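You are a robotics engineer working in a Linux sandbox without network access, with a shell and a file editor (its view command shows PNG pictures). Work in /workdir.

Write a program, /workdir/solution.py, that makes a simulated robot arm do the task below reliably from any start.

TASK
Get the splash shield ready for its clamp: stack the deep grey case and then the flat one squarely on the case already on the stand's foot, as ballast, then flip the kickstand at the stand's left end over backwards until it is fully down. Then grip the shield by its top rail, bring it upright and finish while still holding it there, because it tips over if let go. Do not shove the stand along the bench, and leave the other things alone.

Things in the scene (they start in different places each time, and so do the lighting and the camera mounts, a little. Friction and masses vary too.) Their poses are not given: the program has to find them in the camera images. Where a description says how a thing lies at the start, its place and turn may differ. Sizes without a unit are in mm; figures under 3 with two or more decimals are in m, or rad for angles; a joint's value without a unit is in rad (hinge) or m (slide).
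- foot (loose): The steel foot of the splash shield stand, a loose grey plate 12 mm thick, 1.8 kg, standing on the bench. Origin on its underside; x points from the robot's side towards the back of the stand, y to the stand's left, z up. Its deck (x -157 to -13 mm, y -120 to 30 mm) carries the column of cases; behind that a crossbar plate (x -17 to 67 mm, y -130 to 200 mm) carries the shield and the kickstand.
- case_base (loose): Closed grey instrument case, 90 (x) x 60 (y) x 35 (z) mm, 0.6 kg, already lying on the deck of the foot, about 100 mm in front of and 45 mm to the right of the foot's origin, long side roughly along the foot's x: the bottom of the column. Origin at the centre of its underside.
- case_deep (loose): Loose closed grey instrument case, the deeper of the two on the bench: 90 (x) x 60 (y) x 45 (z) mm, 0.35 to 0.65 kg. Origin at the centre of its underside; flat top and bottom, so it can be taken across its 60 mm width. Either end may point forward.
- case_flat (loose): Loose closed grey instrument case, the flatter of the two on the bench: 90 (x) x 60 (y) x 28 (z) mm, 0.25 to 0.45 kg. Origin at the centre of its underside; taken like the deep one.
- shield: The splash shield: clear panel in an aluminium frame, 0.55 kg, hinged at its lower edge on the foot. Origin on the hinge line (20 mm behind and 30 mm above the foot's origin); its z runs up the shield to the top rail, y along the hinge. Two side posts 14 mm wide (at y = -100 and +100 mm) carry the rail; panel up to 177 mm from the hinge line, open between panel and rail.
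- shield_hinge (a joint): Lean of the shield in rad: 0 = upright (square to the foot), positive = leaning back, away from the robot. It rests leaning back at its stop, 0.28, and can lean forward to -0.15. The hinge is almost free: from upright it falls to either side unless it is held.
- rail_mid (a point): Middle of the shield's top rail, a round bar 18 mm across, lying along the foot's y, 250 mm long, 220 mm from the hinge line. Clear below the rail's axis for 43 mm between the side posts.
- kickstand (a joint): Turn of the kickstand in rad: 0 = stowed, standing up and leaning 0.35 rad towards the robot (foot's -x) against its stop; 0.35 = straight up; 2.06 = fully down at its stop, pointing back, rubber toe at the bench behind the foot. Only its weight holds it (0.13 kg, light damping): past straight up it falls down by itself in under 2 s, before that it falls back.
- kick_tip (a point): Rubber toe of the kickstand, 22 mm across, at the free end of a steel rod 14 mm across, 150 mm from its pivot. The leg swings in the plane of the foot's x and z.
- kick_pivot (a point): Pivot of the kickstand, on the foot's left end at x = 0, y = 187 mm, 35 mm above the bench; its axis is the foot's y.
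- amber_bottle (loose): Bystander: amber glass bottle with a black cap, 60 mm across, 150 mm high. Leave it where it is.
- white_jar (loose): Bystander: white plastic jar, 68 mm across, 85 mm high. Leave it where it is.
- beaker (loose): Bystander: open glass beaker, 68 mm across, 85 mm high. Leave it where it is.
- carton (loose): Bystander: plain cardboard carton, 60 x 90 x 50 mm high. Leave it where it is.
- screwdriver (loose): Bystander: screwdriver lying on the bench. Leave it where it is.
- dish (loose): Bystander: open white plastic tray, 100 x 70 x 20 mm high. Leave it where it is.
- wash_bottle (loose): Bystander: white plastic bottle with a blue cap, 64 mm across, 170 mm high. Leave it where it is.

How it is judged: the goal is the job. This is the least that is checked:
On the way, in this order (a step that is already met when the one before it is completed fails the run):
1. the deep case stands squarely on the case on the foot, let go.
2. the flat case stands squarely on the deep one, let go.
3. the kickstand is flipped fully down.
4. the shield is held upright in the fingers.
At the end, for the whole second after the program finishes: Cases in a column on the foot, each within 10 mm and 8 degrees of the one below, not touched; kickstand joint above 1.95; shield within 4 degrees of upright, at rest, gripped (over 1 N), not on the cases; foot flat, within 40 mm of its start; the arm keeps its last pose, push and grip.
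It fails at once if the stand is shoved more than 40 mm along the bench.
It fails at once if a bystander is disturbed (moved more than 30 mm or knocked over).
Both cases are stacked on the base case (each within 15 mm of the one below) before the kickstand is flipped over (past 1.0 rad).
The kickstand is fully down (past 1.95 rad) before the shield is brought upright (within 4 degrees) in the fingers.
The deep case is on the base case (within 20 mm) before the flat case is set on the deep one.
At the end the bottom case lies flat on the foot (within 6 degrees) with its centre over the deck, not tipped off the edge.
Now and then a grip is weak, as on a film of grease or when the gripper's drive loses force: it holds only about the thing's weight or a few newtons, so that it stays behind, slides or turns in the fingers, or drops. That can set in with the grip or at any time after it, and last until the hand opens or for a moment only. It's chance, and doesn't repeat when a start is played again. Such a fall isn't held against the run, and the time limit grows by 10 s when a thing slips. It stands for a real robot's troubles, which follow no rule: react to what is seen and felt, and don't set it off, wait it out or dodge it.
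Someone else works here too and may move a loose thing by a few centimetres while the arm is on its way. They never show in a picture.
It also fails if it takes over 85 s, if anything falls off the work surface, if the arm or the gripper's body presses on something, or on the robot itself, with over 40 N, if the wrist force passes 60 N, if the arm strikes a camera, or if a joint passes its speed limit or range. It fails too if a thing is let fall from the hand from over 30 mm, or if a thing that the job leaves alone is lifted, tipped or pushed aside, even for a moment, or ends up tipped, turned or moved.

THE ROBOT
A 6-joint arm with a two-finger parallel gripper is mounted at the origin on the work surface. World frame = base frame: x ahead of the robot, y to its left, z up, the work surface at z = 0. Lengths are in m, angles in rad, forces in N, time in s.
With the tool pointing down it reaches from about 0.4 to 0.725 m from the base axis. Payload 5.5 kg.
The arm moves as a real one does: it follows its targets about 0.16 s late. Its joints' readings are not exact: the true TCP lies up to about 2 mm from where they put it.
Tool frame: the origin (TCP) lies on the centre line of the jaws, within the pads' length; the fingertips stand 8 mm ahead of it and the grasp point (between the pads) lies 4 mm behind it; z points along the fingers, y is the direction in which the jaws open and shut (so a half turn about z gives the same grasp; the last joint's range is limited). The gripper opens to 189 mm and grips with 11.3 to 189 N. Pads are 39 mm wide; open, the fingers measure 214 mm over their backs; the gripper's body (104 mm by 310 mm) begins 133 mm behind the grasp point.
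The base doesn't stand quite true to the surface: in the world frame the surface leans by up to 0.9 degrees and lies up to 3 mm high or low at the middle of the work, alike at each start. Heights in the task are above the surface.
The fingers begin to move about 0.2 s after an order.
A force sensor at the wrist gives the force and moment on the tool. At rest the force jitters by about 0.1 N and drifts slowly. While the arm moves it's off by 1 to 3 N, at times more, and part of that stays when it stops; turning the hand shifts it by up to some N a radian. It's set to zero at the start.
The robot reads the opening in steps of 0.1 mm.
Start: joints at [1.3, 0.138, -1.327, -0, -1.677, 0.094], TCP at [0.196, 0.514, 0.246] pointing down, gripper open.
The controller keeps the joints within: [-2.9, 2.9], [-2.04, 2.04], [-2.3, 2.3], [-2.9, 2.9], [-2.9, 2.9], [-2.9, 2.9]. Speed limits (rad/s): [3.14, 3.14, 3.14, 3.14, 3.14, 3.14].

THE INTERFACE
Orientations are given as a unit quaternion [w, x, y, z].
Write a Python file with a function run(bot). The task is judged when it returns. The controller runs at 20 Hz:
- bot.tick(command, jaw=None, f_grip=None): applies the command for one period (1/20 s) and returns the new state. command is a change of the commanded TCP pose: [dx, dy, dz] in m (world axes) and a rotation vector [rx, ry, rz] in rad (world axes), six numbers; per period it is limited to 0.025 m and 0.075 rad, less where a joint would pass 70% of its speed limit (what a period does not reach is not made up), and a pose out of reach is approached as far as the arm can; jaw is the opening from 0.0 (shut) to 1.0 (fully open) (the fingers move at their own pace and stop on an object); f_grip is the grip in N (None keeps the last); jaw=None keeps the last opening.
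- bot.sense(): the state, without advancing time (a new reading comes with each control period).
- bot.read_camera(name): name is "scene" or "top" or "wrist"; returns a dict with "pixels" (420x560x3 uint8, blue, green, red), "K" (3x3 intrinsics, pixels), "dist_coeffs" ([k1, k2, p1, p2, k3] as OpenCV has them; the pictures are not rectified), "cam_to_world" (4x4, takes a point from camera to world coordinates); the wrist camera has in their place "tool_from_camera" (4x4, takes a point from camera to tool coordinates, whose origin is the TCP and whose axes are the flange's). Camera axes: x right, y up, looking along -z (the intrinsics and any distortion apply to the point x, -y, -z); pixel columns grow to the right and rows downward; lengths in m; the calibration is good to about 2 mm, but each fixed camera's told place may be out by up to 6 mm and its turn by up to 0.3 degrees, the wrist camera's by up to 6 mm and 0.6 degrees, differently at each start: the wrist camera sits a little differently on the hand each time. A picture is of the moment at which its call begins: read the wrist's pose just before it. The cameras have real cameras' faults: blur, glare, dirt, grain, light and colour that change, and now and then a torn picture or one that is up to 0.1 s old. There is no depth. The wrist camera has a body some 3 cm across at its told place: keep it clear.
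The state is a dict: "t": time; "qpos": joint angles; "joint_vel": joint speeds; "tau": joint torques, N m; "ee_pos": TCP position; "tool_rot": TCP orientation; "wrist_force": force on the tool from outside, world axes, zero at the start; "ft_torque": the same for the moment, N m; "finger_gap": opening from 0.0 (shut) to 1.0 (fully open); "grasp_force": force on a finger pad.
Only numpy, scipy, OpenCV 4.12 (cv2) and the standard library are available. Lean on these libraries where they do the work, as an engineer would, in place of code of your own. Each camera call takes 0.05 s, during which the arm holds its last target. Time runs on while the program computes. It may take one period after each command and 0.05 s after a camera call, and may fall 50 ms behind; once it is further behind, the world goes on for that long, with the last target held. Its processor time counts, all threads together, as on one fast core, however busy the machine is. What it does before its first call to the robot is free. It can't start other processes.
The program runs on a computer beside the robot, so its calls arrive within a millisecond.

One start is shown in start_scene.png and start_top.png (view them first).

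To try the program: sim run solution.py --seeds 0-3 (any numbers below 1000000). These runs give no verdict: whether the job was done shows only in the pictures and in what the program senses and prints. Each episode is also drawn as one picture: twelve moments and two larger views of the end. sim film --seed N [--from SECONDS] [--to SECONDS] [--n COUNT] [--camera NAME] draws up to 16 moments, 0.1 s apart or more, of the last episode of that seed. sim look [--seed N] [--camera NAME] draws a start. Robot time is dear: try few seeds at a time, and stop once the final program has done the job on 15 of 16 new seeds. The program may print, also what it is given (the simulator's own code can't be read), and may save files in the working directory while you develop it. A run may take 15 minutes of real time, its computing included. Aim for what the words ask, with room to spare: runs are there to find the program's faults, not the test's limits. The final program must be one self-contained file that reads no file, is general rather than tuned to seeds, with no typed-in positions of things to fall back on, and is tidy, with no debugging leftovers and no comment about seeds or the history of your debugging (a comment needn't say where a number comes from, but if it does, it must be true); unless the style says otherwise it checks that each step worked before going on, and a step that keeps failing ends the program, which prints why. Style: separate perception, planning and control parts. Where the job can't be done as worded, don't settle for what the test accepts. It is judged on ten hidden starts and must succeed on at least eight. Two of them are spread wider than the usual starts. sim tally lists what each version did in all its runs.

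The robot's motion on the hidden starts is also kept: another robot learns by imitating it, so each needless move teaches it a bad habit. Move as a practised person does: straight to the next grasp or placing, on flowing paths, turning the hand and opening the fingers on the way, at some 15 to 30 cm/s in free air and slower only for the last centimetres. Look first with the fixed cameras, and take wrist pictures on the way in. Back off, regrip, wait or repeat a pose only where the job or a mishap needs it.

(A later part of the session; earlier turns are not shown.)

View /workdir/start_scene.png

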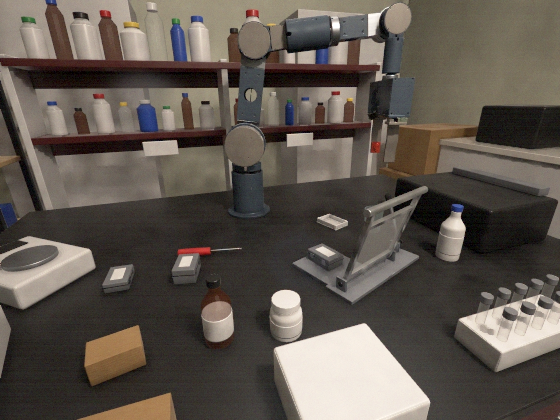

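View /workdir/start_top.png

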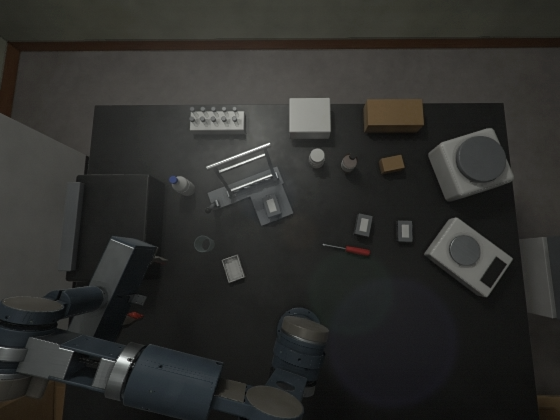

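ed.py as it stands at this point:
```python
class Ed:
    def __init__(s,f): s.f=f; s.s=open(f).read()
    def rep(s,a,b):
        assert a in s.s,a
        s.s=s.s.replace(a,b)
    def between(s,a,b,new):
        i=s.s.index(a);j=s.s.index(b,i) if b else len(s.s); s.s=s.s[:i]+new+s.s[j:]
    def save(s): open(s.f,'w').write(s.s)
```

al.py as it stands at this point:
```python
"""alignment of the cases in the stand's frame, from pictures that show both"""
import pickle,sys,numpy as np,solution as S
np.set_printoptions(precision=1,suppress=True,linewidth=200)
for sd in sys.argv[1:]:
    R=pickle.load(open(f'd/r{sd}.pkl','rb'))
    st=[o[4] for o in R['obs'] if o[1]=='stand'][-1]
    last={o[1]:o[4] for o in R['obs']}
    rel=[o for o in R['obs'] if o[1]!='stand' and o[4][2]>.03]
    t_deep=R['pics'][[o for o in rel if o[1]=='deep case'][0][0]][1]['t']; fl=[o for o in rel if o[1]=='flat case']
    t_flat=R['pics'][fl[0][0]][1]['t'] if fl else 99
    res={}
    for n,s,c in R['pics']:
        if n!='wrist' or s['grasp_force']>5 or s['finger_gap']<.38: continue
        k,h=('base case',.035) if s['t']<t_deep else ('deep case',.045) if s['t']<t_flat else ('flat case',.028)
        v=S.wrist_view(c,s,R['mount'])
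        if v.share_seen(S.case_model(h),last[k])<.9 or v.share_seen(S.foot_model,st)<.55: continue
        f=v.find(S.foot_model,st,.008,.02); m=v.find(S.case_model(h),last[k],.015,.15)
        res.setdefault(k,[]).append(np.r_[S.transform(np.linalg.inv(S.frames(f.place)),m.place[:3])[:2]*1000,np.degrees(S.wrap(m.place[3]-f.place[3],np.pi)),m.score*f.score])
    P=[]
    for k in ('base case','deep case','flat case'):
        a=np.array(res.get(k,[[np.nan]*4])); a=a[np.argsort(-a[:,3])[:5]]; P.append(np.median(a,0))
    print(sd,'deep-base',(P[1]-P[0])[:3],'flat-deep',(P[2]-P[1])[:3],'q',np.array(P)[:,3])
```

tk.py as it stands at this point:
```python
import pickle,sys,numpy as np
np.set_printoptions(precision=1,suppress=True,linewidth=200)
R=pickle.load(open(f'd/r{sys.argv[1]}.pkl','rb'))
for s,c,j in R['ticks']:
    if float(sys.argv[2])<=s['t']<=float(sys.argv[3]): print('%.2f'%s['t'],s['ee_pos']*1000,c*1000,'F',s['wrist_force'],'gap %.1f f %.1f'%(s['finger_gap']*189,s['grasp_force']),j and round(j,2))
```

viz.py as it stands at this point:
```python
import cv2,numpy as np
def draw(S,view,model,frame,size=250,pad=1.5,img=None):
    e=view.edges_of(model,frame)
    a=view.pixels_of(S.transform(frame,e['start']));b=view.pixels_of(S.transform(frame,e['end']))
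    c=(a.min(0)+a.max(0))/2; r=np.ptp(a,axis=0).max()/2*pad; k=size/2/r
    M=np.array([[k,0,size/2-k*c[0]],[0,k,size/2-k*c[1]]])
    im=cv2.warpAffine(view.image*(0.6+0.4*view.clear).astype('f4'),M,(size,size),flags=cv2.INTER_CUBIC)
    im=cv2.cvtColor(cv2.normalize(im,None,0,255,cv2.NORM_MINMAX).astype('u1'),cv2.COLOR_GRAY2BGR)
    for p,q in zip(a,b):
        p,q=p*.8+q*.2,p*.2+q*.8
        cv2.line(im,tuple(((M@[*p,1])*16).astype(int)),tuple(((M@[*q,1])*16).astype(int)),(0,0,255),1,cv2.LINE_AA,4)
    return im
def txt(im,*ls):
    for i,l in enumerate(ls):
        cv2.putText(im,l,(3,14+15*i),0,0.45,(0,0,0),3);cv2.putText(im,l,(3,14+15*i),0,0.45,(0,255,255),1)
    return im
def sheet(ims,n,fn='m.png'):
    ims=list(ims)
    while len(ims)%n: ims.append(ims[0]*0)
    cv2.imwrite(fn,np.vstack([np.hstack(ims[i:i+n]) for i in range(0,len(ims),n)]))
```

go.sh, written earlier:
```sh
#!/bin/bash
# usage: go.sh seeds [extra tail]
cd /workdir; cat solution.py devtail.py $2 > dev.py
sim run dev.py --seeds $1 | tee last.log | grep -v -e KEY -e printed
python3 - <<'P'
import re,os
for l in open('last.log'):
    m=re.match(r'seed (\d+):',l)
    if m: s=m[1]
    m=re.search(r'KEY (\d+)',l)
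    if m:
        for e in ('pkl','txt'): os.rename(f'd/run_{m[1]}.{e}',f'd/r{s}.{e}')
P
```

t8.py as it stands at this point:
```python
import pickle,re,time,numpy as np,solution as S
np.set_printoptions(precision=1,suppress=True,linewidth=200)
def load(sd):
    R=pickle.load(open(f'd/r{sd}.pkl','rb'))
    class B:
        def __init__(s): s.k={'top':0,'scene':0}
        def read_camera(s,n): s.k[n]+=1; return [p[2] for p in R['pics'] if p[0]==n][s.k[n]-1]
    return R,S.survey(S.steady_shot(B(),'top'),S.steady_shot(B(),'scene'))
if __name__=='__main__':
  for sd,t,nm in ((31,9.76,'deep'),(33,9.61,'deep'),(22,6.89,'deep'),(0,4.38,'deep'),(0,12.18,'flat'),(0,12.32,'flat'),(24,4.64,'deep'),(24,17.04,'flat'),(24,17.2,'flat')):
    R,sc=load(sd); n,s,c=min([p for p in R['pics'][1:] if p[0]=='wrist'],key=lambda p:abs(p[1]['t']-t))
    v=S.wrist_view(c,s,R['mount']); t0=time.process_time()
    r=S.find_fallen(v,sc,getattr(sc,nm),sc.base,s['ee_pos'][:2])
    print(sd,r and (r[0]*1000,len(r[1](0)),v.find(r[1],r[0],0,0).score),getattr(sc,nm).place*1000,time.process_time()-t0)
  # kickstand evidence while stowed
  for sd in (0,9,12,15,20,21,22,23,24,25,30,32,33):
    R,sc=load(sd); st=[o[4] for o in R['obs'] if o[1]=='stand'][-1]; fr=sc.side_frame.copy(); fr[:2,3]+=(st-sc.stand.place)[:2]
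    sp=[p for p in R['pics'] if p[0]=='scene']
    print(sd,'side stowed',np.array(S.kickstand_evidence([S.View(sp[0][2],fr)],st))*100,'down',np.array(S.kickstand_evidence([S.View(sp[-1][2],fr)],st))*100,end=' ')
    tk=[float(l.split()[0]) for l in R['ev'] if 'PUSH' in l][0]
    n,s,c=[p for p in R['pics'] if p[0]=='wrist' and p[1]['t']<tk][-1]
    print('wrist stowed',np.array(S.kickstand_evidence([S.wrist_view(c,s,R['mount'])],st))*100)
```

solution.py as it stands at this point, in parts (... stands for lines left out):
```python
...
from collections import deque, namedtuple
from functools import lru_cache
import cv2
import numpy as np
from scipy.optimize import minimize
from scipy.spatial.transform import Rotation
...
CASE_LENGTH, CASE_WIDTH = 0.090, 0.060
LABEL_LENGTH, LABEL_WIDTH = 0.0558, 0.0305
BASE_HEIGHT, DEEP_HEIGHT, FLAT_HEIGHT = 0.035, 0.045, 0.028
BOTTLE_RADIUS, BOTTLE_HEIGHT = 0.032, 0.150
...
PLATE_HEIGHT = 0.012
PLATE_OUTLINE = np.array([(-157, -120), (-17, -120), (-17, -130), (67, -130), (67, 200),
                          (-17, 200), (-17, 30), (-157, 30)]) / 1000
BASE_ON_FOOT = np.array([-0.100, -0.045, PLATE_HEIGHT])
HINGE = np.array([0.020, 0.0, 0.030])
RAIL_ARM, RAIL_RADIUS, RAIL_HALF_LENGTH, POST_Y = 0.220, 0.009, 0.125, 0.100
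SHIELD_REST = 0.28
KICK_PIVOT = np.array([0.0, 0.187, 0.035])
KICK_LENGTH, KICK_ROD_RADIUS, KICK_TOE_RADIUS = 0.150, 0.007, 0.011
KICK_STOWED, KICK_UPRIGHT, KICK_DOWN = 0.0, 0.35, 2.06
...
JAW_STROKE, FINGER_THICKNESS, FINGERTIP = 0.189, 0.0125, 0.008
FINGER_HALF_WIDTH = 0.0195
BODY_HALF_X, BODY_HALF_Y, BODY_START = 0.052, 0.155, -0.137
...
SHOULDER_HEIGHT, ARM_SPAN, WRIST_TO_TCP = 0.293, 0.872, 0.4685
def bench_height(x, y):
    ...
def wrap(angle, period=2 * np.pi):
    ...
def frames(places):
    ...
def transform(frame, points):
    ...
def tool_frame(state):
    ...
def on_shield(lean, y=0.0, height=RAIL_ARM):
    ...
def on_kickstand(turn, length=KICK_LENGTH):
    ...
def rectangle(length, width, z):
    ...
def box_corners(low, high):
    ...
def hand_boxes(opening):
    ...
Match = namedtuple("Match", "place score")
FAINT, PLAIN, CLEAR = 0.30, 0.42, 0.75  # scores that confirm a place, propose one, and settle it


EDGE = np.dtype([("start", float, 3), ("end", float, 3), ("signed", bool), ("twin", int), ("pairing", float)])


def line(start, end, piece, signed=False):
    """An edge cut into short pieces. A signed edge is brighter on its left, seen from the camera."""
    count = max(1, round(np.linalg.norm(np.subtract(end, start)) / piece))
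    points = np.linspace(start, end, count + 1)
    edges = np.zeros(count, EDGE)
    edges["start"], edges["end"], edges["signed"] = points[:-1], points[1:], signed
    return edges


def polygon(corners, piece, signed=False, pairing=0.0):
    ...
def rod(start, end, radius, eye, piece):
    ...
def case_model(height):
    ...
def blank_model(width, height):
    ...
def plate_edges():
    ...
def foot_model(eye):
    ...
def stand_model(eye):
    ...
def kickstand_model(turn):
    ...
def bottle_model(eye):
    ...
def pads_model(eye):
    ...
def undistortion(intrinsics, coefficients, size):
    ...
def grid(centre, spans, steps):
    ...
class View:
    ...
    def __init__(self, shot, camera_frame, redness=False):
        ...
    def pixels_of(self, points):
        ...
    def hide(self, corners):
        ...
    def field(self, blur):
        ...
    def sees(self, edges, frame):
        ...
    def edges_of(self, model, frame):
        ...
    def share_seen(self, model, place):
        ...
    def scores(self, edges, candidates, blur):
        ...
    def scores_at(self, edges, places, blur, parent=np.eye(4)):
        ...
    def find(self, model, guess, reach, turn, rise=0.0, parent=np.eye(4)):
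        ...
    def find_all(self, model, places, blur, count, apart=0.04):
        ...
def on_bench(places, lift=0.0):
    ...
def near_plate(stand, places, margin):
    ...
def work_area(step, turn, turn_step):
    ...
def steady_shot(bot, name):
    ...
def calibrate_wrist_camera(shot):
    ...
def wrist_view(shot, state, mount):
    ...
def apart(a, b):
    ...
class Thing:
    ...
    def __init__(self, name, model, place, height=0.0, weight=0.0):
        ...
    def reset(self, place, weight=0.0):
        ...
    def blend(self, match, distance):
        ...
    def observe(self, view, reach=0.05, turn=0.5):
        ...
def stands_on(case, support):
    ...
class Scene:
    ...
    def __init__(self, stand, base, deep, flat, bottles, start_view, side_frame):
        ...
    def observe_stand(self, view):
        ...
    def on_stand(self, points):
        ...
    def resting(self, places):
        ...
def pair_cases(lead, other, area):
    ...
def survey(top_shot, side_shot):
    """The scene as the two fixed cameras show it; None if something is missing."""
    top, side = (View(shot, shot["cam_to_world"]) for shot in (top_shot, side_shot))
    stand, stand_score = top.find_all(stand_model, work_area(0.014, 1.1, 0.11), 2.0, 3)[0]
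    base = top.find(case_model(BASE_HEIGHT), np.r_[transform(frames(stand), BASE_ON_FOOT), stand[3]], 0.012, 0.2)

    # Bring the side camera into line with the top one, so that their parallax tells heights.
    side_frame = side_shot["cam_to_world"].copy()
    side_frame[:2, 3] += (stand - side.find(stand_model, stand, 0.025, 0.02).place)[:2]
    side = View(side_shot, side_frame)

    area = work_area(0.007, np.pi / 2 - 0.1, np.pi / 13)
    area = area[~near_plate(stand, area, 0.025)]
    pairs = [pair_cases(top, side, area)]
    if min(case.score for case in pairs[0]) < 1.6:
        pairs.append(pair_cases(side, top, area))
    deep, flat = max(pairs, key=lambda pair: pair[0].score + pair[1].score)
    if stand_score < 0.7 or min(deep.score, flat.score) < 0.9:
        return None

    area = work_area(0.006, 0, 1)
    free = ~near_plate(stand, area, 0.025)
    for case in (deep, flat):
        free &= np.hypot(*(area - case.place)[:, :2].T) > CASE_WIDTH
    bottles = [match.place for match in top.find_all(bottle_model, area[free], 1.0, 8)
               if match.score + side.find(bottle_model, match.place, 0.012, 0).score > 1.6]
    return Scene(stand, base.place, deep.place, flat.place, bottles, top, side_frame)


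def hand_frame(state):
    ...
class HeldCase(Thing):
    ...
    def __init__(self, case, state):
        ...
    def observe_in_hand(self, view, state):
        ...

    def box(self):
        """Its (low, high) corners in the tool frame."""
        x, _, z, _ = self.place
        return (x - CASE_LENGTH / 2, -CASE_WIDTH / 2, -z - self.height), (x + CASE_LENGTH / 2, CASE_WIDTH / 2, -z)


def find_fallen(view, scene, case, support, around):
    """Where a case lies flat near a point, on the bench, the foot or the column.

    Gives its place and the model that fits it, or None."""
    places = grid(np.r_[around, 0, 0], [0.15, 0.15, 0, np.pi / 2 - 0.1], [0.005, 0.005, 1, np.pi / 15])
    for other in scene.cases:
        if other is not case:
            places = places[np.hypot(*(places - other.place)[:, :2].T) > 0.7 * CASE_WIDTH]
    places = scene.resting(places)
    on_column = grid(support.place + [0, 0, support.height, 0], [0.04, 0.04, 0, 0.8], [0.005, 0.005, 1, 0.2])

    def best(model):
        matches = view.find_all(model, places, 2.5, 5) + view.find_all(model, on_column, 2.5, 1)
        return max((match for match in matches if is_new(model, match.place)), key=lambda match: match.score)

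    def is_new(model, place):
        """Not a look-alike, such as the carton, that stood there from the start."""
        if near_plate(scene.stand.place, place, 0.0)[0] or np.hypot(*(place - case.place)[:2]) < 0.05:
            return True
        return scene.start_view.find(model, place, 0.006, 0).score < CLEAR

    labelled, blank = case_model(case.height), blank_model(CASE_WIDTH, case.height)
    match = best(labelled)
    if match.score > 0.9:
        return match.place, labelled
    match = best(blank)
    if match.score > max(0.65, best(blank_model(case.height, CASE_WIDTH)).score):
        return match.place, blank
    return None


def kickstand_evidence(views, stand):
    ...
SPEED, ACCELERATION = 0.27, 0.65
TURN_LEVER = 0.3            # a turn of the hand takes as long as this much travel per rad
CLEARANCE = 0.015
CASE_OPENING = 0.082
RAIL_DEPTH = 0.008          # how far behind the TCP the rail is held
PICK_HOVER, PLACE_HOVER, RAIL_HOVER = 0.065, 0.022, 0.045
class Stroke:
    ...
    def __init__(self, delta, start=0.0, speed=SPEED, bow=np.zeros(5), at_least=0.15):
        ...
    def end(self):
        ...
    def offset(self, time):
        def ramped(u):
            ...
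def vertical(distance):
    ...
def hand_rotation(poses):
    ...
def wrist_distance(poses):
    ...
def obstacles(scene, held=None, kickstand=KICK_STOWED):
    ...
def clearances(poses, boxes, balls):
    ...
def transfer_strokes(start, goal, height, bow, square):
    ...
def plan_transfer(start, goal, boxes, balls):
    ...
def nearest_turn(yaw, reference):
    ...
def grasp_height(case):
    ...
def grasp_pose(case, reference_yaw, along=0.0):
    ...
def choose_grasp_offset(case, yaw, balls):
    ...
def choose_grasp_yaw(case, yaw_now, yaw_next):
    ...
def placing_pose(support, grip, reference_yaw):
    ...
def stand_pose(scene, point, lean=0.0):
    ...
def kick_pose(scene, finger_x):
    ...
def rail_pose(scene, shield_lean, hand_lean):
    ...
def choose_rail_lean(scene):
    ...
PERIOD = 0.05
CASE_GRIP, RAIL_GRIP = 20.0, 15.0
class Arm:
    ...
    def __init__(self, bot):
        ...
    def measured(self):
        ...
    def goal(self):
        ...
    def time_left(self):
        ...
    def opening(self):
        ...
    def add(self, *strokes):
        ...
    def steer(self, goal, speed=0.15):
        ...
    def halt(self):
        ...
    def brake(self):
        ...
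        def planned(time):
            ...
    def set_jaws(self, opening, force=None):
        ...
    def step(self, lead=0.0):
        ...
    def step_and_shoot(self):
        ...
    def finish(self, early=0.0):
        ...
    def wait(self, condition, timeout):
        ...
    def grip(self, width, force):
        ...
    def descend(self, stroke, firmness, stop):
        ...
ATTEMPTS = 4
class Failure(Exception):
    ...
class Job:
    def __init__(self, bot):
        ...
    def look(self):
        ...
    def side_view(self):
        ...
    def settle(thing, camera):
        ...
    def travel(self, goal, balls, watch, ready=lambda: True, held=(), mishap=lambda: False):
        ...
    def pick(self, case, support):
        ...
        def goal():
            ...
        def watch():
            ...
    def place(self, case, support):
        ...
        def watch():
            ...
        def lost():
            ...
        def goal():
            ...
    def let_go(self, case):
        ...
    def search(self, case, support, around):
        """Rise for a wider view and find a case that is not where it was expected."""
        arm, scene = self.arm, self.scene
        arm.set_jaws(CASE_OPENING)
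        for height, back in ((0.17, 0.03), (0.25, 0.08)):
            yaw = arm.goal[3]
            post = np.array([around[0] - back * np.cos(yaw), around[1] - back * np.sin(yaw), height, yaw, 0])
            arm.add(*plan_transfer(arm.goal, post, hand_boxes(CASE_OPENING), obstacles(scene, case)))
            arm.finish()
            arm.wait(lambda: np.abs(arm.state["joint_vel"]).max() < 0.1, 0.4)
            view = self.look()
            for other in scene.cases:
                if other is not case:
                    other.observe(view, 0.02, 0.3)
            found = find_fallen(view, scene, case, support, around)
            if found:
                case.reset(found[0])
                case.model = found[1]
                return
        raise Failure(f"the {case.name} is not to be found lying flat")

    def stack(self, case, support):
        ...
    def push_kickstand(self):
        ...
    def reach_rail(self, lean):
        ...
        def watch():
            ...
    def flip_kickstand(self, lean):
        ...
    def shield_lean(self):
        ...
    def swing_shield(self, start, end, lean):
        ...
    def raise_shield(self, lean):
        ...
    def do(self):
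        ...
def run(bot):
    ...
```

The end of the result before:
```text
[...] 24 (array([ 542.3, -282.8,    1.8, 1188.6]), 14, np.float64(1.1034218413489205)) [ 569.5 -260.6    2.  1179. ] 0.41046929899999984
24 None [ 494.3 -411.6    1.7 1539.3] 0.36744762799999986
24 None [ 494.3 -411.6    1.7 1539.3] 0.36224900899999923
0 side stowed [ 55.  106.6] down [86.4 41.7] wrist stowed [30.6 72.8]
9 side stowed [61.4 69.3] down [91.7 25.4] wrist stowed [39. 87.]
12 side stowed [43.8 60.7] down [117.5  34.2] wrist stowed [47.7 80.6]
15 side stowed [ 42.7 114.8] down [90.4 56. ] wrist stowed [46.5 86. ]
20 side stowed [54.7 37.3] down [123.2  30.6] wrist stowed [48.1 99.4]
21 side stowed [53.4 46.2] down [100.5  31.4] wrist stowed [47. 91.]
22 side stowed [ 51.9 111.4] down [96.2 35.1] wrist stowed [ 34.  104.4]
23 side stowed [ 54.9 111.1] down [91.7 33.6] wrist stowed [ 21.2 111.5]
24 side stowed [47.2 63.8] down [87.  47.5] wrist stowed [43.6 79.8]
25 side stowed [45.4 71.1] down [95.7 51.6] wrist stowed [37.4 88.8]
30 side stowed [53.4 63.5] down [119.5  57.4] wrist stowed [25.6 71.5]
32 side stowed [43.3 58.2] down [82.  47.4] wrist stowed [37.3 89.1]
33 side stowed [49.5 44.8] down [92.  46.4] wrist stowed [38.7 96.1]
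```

```bash
cd /workdir; python3 - <<'E'
from ed import Ed
e=Ed('solution.py');rep,between=e.rep,e.between
rep("def find_fallen(view, scene","def find_fallen(view, side, scene");rep("find_fallen(view, scene,","find_fallen(view, self.side_view(), scene,")
between("    def best(model)","    def is_new",'''    def spots(model):
        matches = view.find_all(model, places, 2.5, 6) + view.find_all(model, on_column, 2.5, 1)
        return [match for match in matches if is_new(model, match.place)]

''')
between("    match = best(labelled)","    return None",'''    label_spots, blank_spots = spots(labelled), spots(blank)
    label = best_of(label_spots)
    if label.score > 0.9:
        return label.place, labelled
    label = best_of(Match(spot.place, spot.score + side.find(labelled, spot.place, 0.004, 0.05).score)
                    for spot in [view.find(labelled, spot.place, 0, 0) for spot in label_spots + blank_spots])
    if label.score > 1.25:
        return label.place, labelled
    face, on_its_side = best_of(blank_spots), best_of(spots(blank_model(case.height, CASE_WIDTH)))
    if face.score > max(0.65, on_its_side.score):
        return face.place, blank
''')
rep("def line(start",'''def best_of(matches):
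    return max(matches, key=lambda match: match.score)


def line(start''')
e.save()
E
sed -i "s/r=S.find_fallen(v,sc/sp=[p for p in R['pics'] if p[0]=='scene'][0][2];r=S.find_fallen(v,S.View(sp,sc.side_frame),sc/" t8.py; OMP_NUM_THREADS=1 python3 t8.py | head -9; ./go.sh 40-47;  python3 al.py 4{0..7}; grep -e OFFSET -e FALLEN d/r4?.txt | cut -c1-100
```

```text
31 (array([ 510.6,  -49.9,    1.3, -136.3]), 14, np.float64(1.3303603104182653)) [ 528.6 -411.2    1.9  573.9] 0.3860826880000001
33 (array([477.3, -50.2,   1.1, 628.3]), 20, np.float64(1.2739127385616302)) [ 416.1 -434.4    1.2 1325.9] 0.17841324800000002
22 (array([ 441.3, -329.9,    1.2,  462.3]), 20, np.float64(1.3197063219547271)) [ 444.4 -337.1    1.3  454.6] 0.24907558899999982
0 (array([ 441.4, -402.5,    1.3, 1397.2]), 20, np.float64(0.5106111094821244)) [ 446.8 -401.2    1.4 1391.6] 0.2803507439999997
0 (array([ 449.8, -187.5,    1.1, 1323. ]), 20, np.float64(0.42736872158944605)) [ 457.7 -186.7    1.2 1320.7] 0.23912373399999964
0 (array([ 452. , -182.9,    1.1, 1333.1]), 20, np.float64(0.29867030423134566)) [ 457.7 -186.7    1.2 1320.7] 0.2331401839999998
24 (array([ 542.3, -282.8,    1.8, 1188.6]), 14, np.float64(1.1034218413489205)) [ 569.5 -260.6    2.  1179. ] 0.419823708
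24 None [ 494.3 -411.6    1.7 1539.3] 0.3009041759999995
24 None [ 494.3 -411.6    1.7 1539.3] 0.22633003500000015
seed 40: ran (27.81 s, 0.56 s of it while the program computed)
  peaks (forces smoothed over 0.04 s; joint_speed as a share of its limit): {'wrist_N': 13.98, 'joint_speed': 0.35}
    The flat case slipped out of the hand.
    Done: the shield is held 0.3 degrees from upright.
seed 41: ran (1.92 s, 0.27 s of it while the program computed)
  peaks (forces smoothed over 0.04 s; joint_speed as a share of its limit): {'wrist_N': 0.06, 'joint_speed': 0.0}
    Stopped: there is no room for the hand at the deep case.
seed 42: ran (23.09 s, 0.24 s of it while the program computed)
  peaks (forces smoothed over 0.04 s; joint_speed as a share of its limit): {'wrist_N': 23.03, 'joint_speed': 0.36}
    Done: the shield is held 0.4 degrees from upright.
seed 43: ran (27.37 s, 0.42 s of it while the program computed)
  peaks (forces smoothed over 0.04 s; joint_speed as a share of its limit): {'wrist_N': 12.72, 'joint_speed': 0.33}
    The deep case slipped out of the hand.
    Done: the shield is held 0.1 degrees from upright.
seed 44: ran (25.79 s, 0.24 s of it while the program computed)
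  peaks (forces smoothed over 0.04 s; joint_speed as a share of its limit): {'wrist_N': 14.14, 'joint_speed': 0.35}
    Done: the shield is held -0.1 degrees from upright.
seed 45: ran (24.45 s, 0.4 s of it while the program computed)
  peaks (forces smoothed over 0.04 s; joint_speed as a share of its limit): {'wrist_N': 12.19, 'joint_speed': 0.38}
    Done: the shield is held -0.0 degrees from upright.
seed 46: ran (22.53 s, 0.28 s of it while the program computed)
  peaks (forces smoothed over 0.04 s; joint_speed as a share of its limit): {'wrist_N': 15.94, 'joint_speed': 0.37}
    Done: the shield is held 0.8 degrees from upright.
seed 47: ran (24.02 s, 0.27 s of it while the program computed)
  peaks (forces smoothed over 0.04 s; joint_speed as a share of its limit): {'wrist_N': 19.28, 'joint_speed': 0.37}
    Done: the shield is held -0.3 degrees from upright.
seed 40 drawn, picture: /workdir/pics/film_43_40.png
seed 42 drawn, picture: /workdir/pics/film_43_42.png
seed 43 drawn, picture: /workdir/pics/film_43_43.png
seed 44 drawn, picture: /workdir/pics/film_43_44.png
seed 45 drawn, picture: /workdir/pics/film_43_45.png
seed 46 drawn, picture: /workdir/pics/film_43_46.png
seed 47 drawn, picture: /workdir/pics/film_43_47.png
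8 run
40 deep-base [-2.1  1.  -0.3] flat-deep [ 0.2  0.2 -0.3] q [1.3 0.8 1.1]
d/r40.txt:13.47 FALLEN [ 460.3 -429.5    1.5  597.9] (20,) 1.46 0.35 0.33 0.29 0.23 0.25 0.00 0.14 0
d/r43.txt:7.58 FALLEN [ 579.8 -121.9    1.9 -909.6] (20,) 0.92 1.43 0.44 0.41 0.33 0.26 0.35 0.40 0.
d/r43.txt:7.58 OFFSET 0.012
Traceback (most recent call last):
  File "/workdir/al.py", line 6, in <module>
    st=[o[4] for o in R['obs'] if o[1]=='stand'][-1]
       ~~~~~~~~~~~~~~~~~~~~~~~~~~~~~~~~~~~~~~~~~^^^^
IndexError: list index out of range
```

```bash
cd /workdir; python3 al.py 4{2..7}; cat d/r41.txt; cat > t9.py <<'E'
from t8 import *
import cv2,sys
ims=[]
for sd in sys.argv[1:]:
    R,sc=load(sd); v=sc.start_view; im=[p for p in R['pics'] if p[0]=='top'][0][2]['pixels']; im=cv2.resize(im,None,fx=3,fy=3,interpolation=cv2.INTER_CUBIC)
    B=S.obstacles(sc,sc.deep)
    for b,u in zip(B,v.pixels_of(B[:,:3])): cv2.circle(im,tuple((u*3+1).astype(int).tolist()),2,(0,0,255),-1)
    y=S.choose_grasp_yaw(sc.deep,1.2,sc.stand.place[3]); P=np.array([S.grasp_pose(sc.deep,y)+S.vertical(r) for r in (0,.03,.06)])
    c=S.clearances(P,S.hand_boxes(.082),B); print(sd,sc.stand.place*1000,sc.deep.place*1000,np.array(sc.bottles)*1000,c.min(1)*1000,B[c.argmin(1)]*1000)
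    for p in (S.transform(S.frames(P[0,:4]),S.rectangle(.104,.31,.137)),):
        cv2.polylines(im,[(v.pixels_of(p)*3+1).astype(np.int32)],True,(0,255,0))
    ims.append(im[300:900,400:1400])
cv2.imwrite('m.png',np.hstack(ims))
E
python3 t9.py 41 43; python3 tk.py 42 0 30 | awk '{split($0,a,"F \\["); split(a[2],b,"]"); n=split(b[1],c," "); if (c[3]>14||c[3]<-12) print}'
```

View /workdir/m.png

```text
42 deep-base [0.1 0.8 2.3] flat-deep [ 0.8 -0.4 -1.4] q [0.8 1.  1.2]
43 deep-base [ 0.6 -0.2  0. ] flat-deep [-0.   0.3  0.5] q [1.5 1.  1.2]
44 deep-base [-0.5  1.5  0.1] flat-deep [1.4 0.4 0.8] q [1.5 1.  1.1]
45 deep-base [-0.1  0.5 -0.6] flat-deep [ 0.3  0.7 -0.1] q [1.2 0.5 0.9]
46 deep-base [-0.5  3.  -0.4] flat-deep [ 0.1 -0.2 -0.1] q [1.2 1.  1.1]
47 deep-base [0.8 0.4 0.8] flat-deep [ 0.3  0.3 -0.6] q [1.  1.  1.1]
0.00 pair [ 590.2 -276.2    2.2 1266.6] 2.37 [ 395.2 -316.8    0.9 -114.3] 2.53
41 [535.3 129.7   1.3 395. ] [ 590.2 -276.2    2.2 1266.6] [[ 689.5  -57.     2.5    0. ]
 [ 676.8 -308.9    2.7    0. ]] [-5.6 -5.6 -5.6] [[ 676.8 -308.9   77.7   32. ]
 [ 676.8 -308.9   99.2   32. ]
 [ 676.8 -308.9  120.7   32. ]]
43 [541.1 114.2   1.3 257.3] [ 585.  -118.9    1.9 -909.9] [[ 722.5  -84.     2.8    0. ]
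 [ 715.  -197.2    2.9    0. ]
 [ 569.6  542.4    0.9    0. ]
 [ 550.   500.3    0.9    0. ]] [5.8 5.8 5.8] [[649.8  18.7 242.7  11. ]
 [649.8  18.7 242.7  11. ]
 [649.8  18.7 242.7  11. ]]
14.69 [487.6  67.9 115.6] [ 0.5 -0.2  2.9  0.   0.   0. ] F [-5.  -1.8 22.2] gap 60.0 f 20.0 0.43
14.74 [487.6  67.9 115.6] [0. 0. 0. 0. 0. 0.] F [-4.9 -1.8 22.4] gap 60.0 f 20.0 0.43
14.79 [487.6  67.9 115.6] [0. 0. 0. 0. 0. 0.] F [-4.9 -1.9 22.5] gap 60.0 f 20.0 0.43
14.84 [487.6  67.9 115.6] [0. 0. 0. 0. 0. 0.] F [-4.9 -1.9 22.5] gap 60.0 f 20.0 0.43
```

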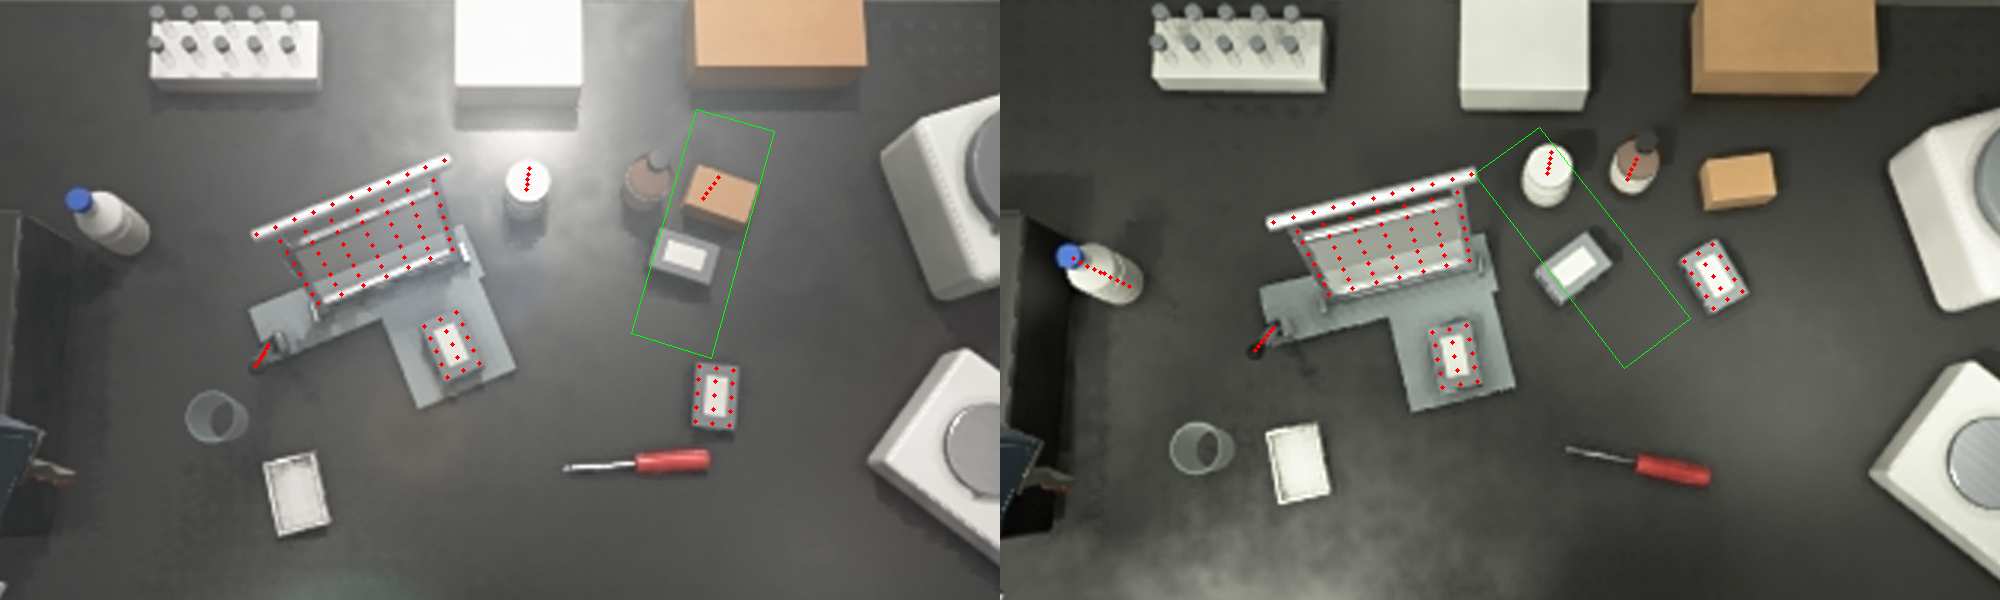

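```bash
cd /workdir; cat > t10.py <<'E'
import pickle,glob,numpy as np,cv2,solution as S
ims=[]
shots=[]
for i in (0,2,8,9,11,12,13,15): shots.append(pickle.load(open(f'd/s{i}.pkl','rb'))['top'])
for i in (20,21,22,23,24,25,40,41,42,43,44,45): shots.append([p[2] for p in pickle.load(open(f'd/r{i}.pkl','rb'))['pics'] if p[0]=='top'])
for sh in shots:
    class B:
        k=0
        def read_camera(s,n): s.k+=1; return sh[s.k%3]
    c=S.steady_shot(B(),'top'); v=S.View(c,c['cam_to_world'],True)
    r=cv2.GaussianBlur(v.image,(0,0),.8); r=r-np.median(r[130:280,200:420])
    im=c['pixels'].copy(); im=cv2.resize(im,None,fx=2,fy=2)
    for th,col in ((16,(0,255,0)),(28,(255,0,0))):
        cs,_=cv2.findContours((cv2.resize(r,None,fx=2,fy=2)>th).astype('u1'),cv2.RETR_EXTERNAL,cv2.CHAIN_APPROX_NONE); cv2.drawContours(im,cs,-1,col,1)
    ims.append(im[260:580,520:900])
from viz import sheet; sheet(ims,5)
# lateral error of the hand on the way down
np.set_printoptions(precision=1,suppress=True,linewidth=200)
for i in (20,21,22,23,24,25,40,42,43,44,45,46,47):
    R=pickle.load(open(f'd/r{i}.pkl','rb')); T=[t[0] for t in R['ticks']]; out=[]
    for l in R['ev']:
        if 'PICK True' in l:
            k=int(np.argmin([abs(s['t']-float(l.split()[0])) for s in T])); H=np.linalg.inv(S.hand_frame(T[k]))
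            P=np.array([S.transform(H,s['ee_pos']) for s in T[k-25:k]]); out.append(np.abs(P[P[:,2]<.034,1]).max()*1000)
    print(i,np.array(out),[l.split()[-6:-1] for l in R['ev'] if 'hand' in l][0][:0],[round(float(l.split('[')[2].split(']')[0].split()[1]),1) for l in R['ev'] if ' hand' in l][::6])
E
python3 t10.py
```

View /workdir/m.png

```text
20 [0.3 2. ] [] [-0.5, -0.3, -0.3, -0.1]
21 [0.8 0.5] [] [0.5, 0.4, 0.7]
22 [1.9 1.  2.1] [] [0.0, 0.0, -0.2, -0.2]
23 [2.3 0.7] [] [0.0, 0.2, 0.5]
24 [1.4 2.7] [] [0.2, 0.2, 0.8, 0.4]
25 [1.9 1.9] [] [-0.3, -0.3, -0.3]
40 [1.6 2.  1.2] [] [-0.3, -0.2, 0.4, -0.2]
42 [1.6 0.4] [] [-0.3, -0.2, -0.2]
43 [0.5 0.6 2.1] [] [-0.2, -0.2, 0.0, 0.0]
44 [0.3 0.6] [] [0.2, 0.2, 0.1, 0.1]
45 [1.8 2.3] [] [0.0, 0.0, 0.0, -0.0]
46 [2.5 1.1] [] [-0.5, -0.4, -0.3]
47 [2.5 1.1] [] [0.5, 0.4, 0.6, 0.5]
```

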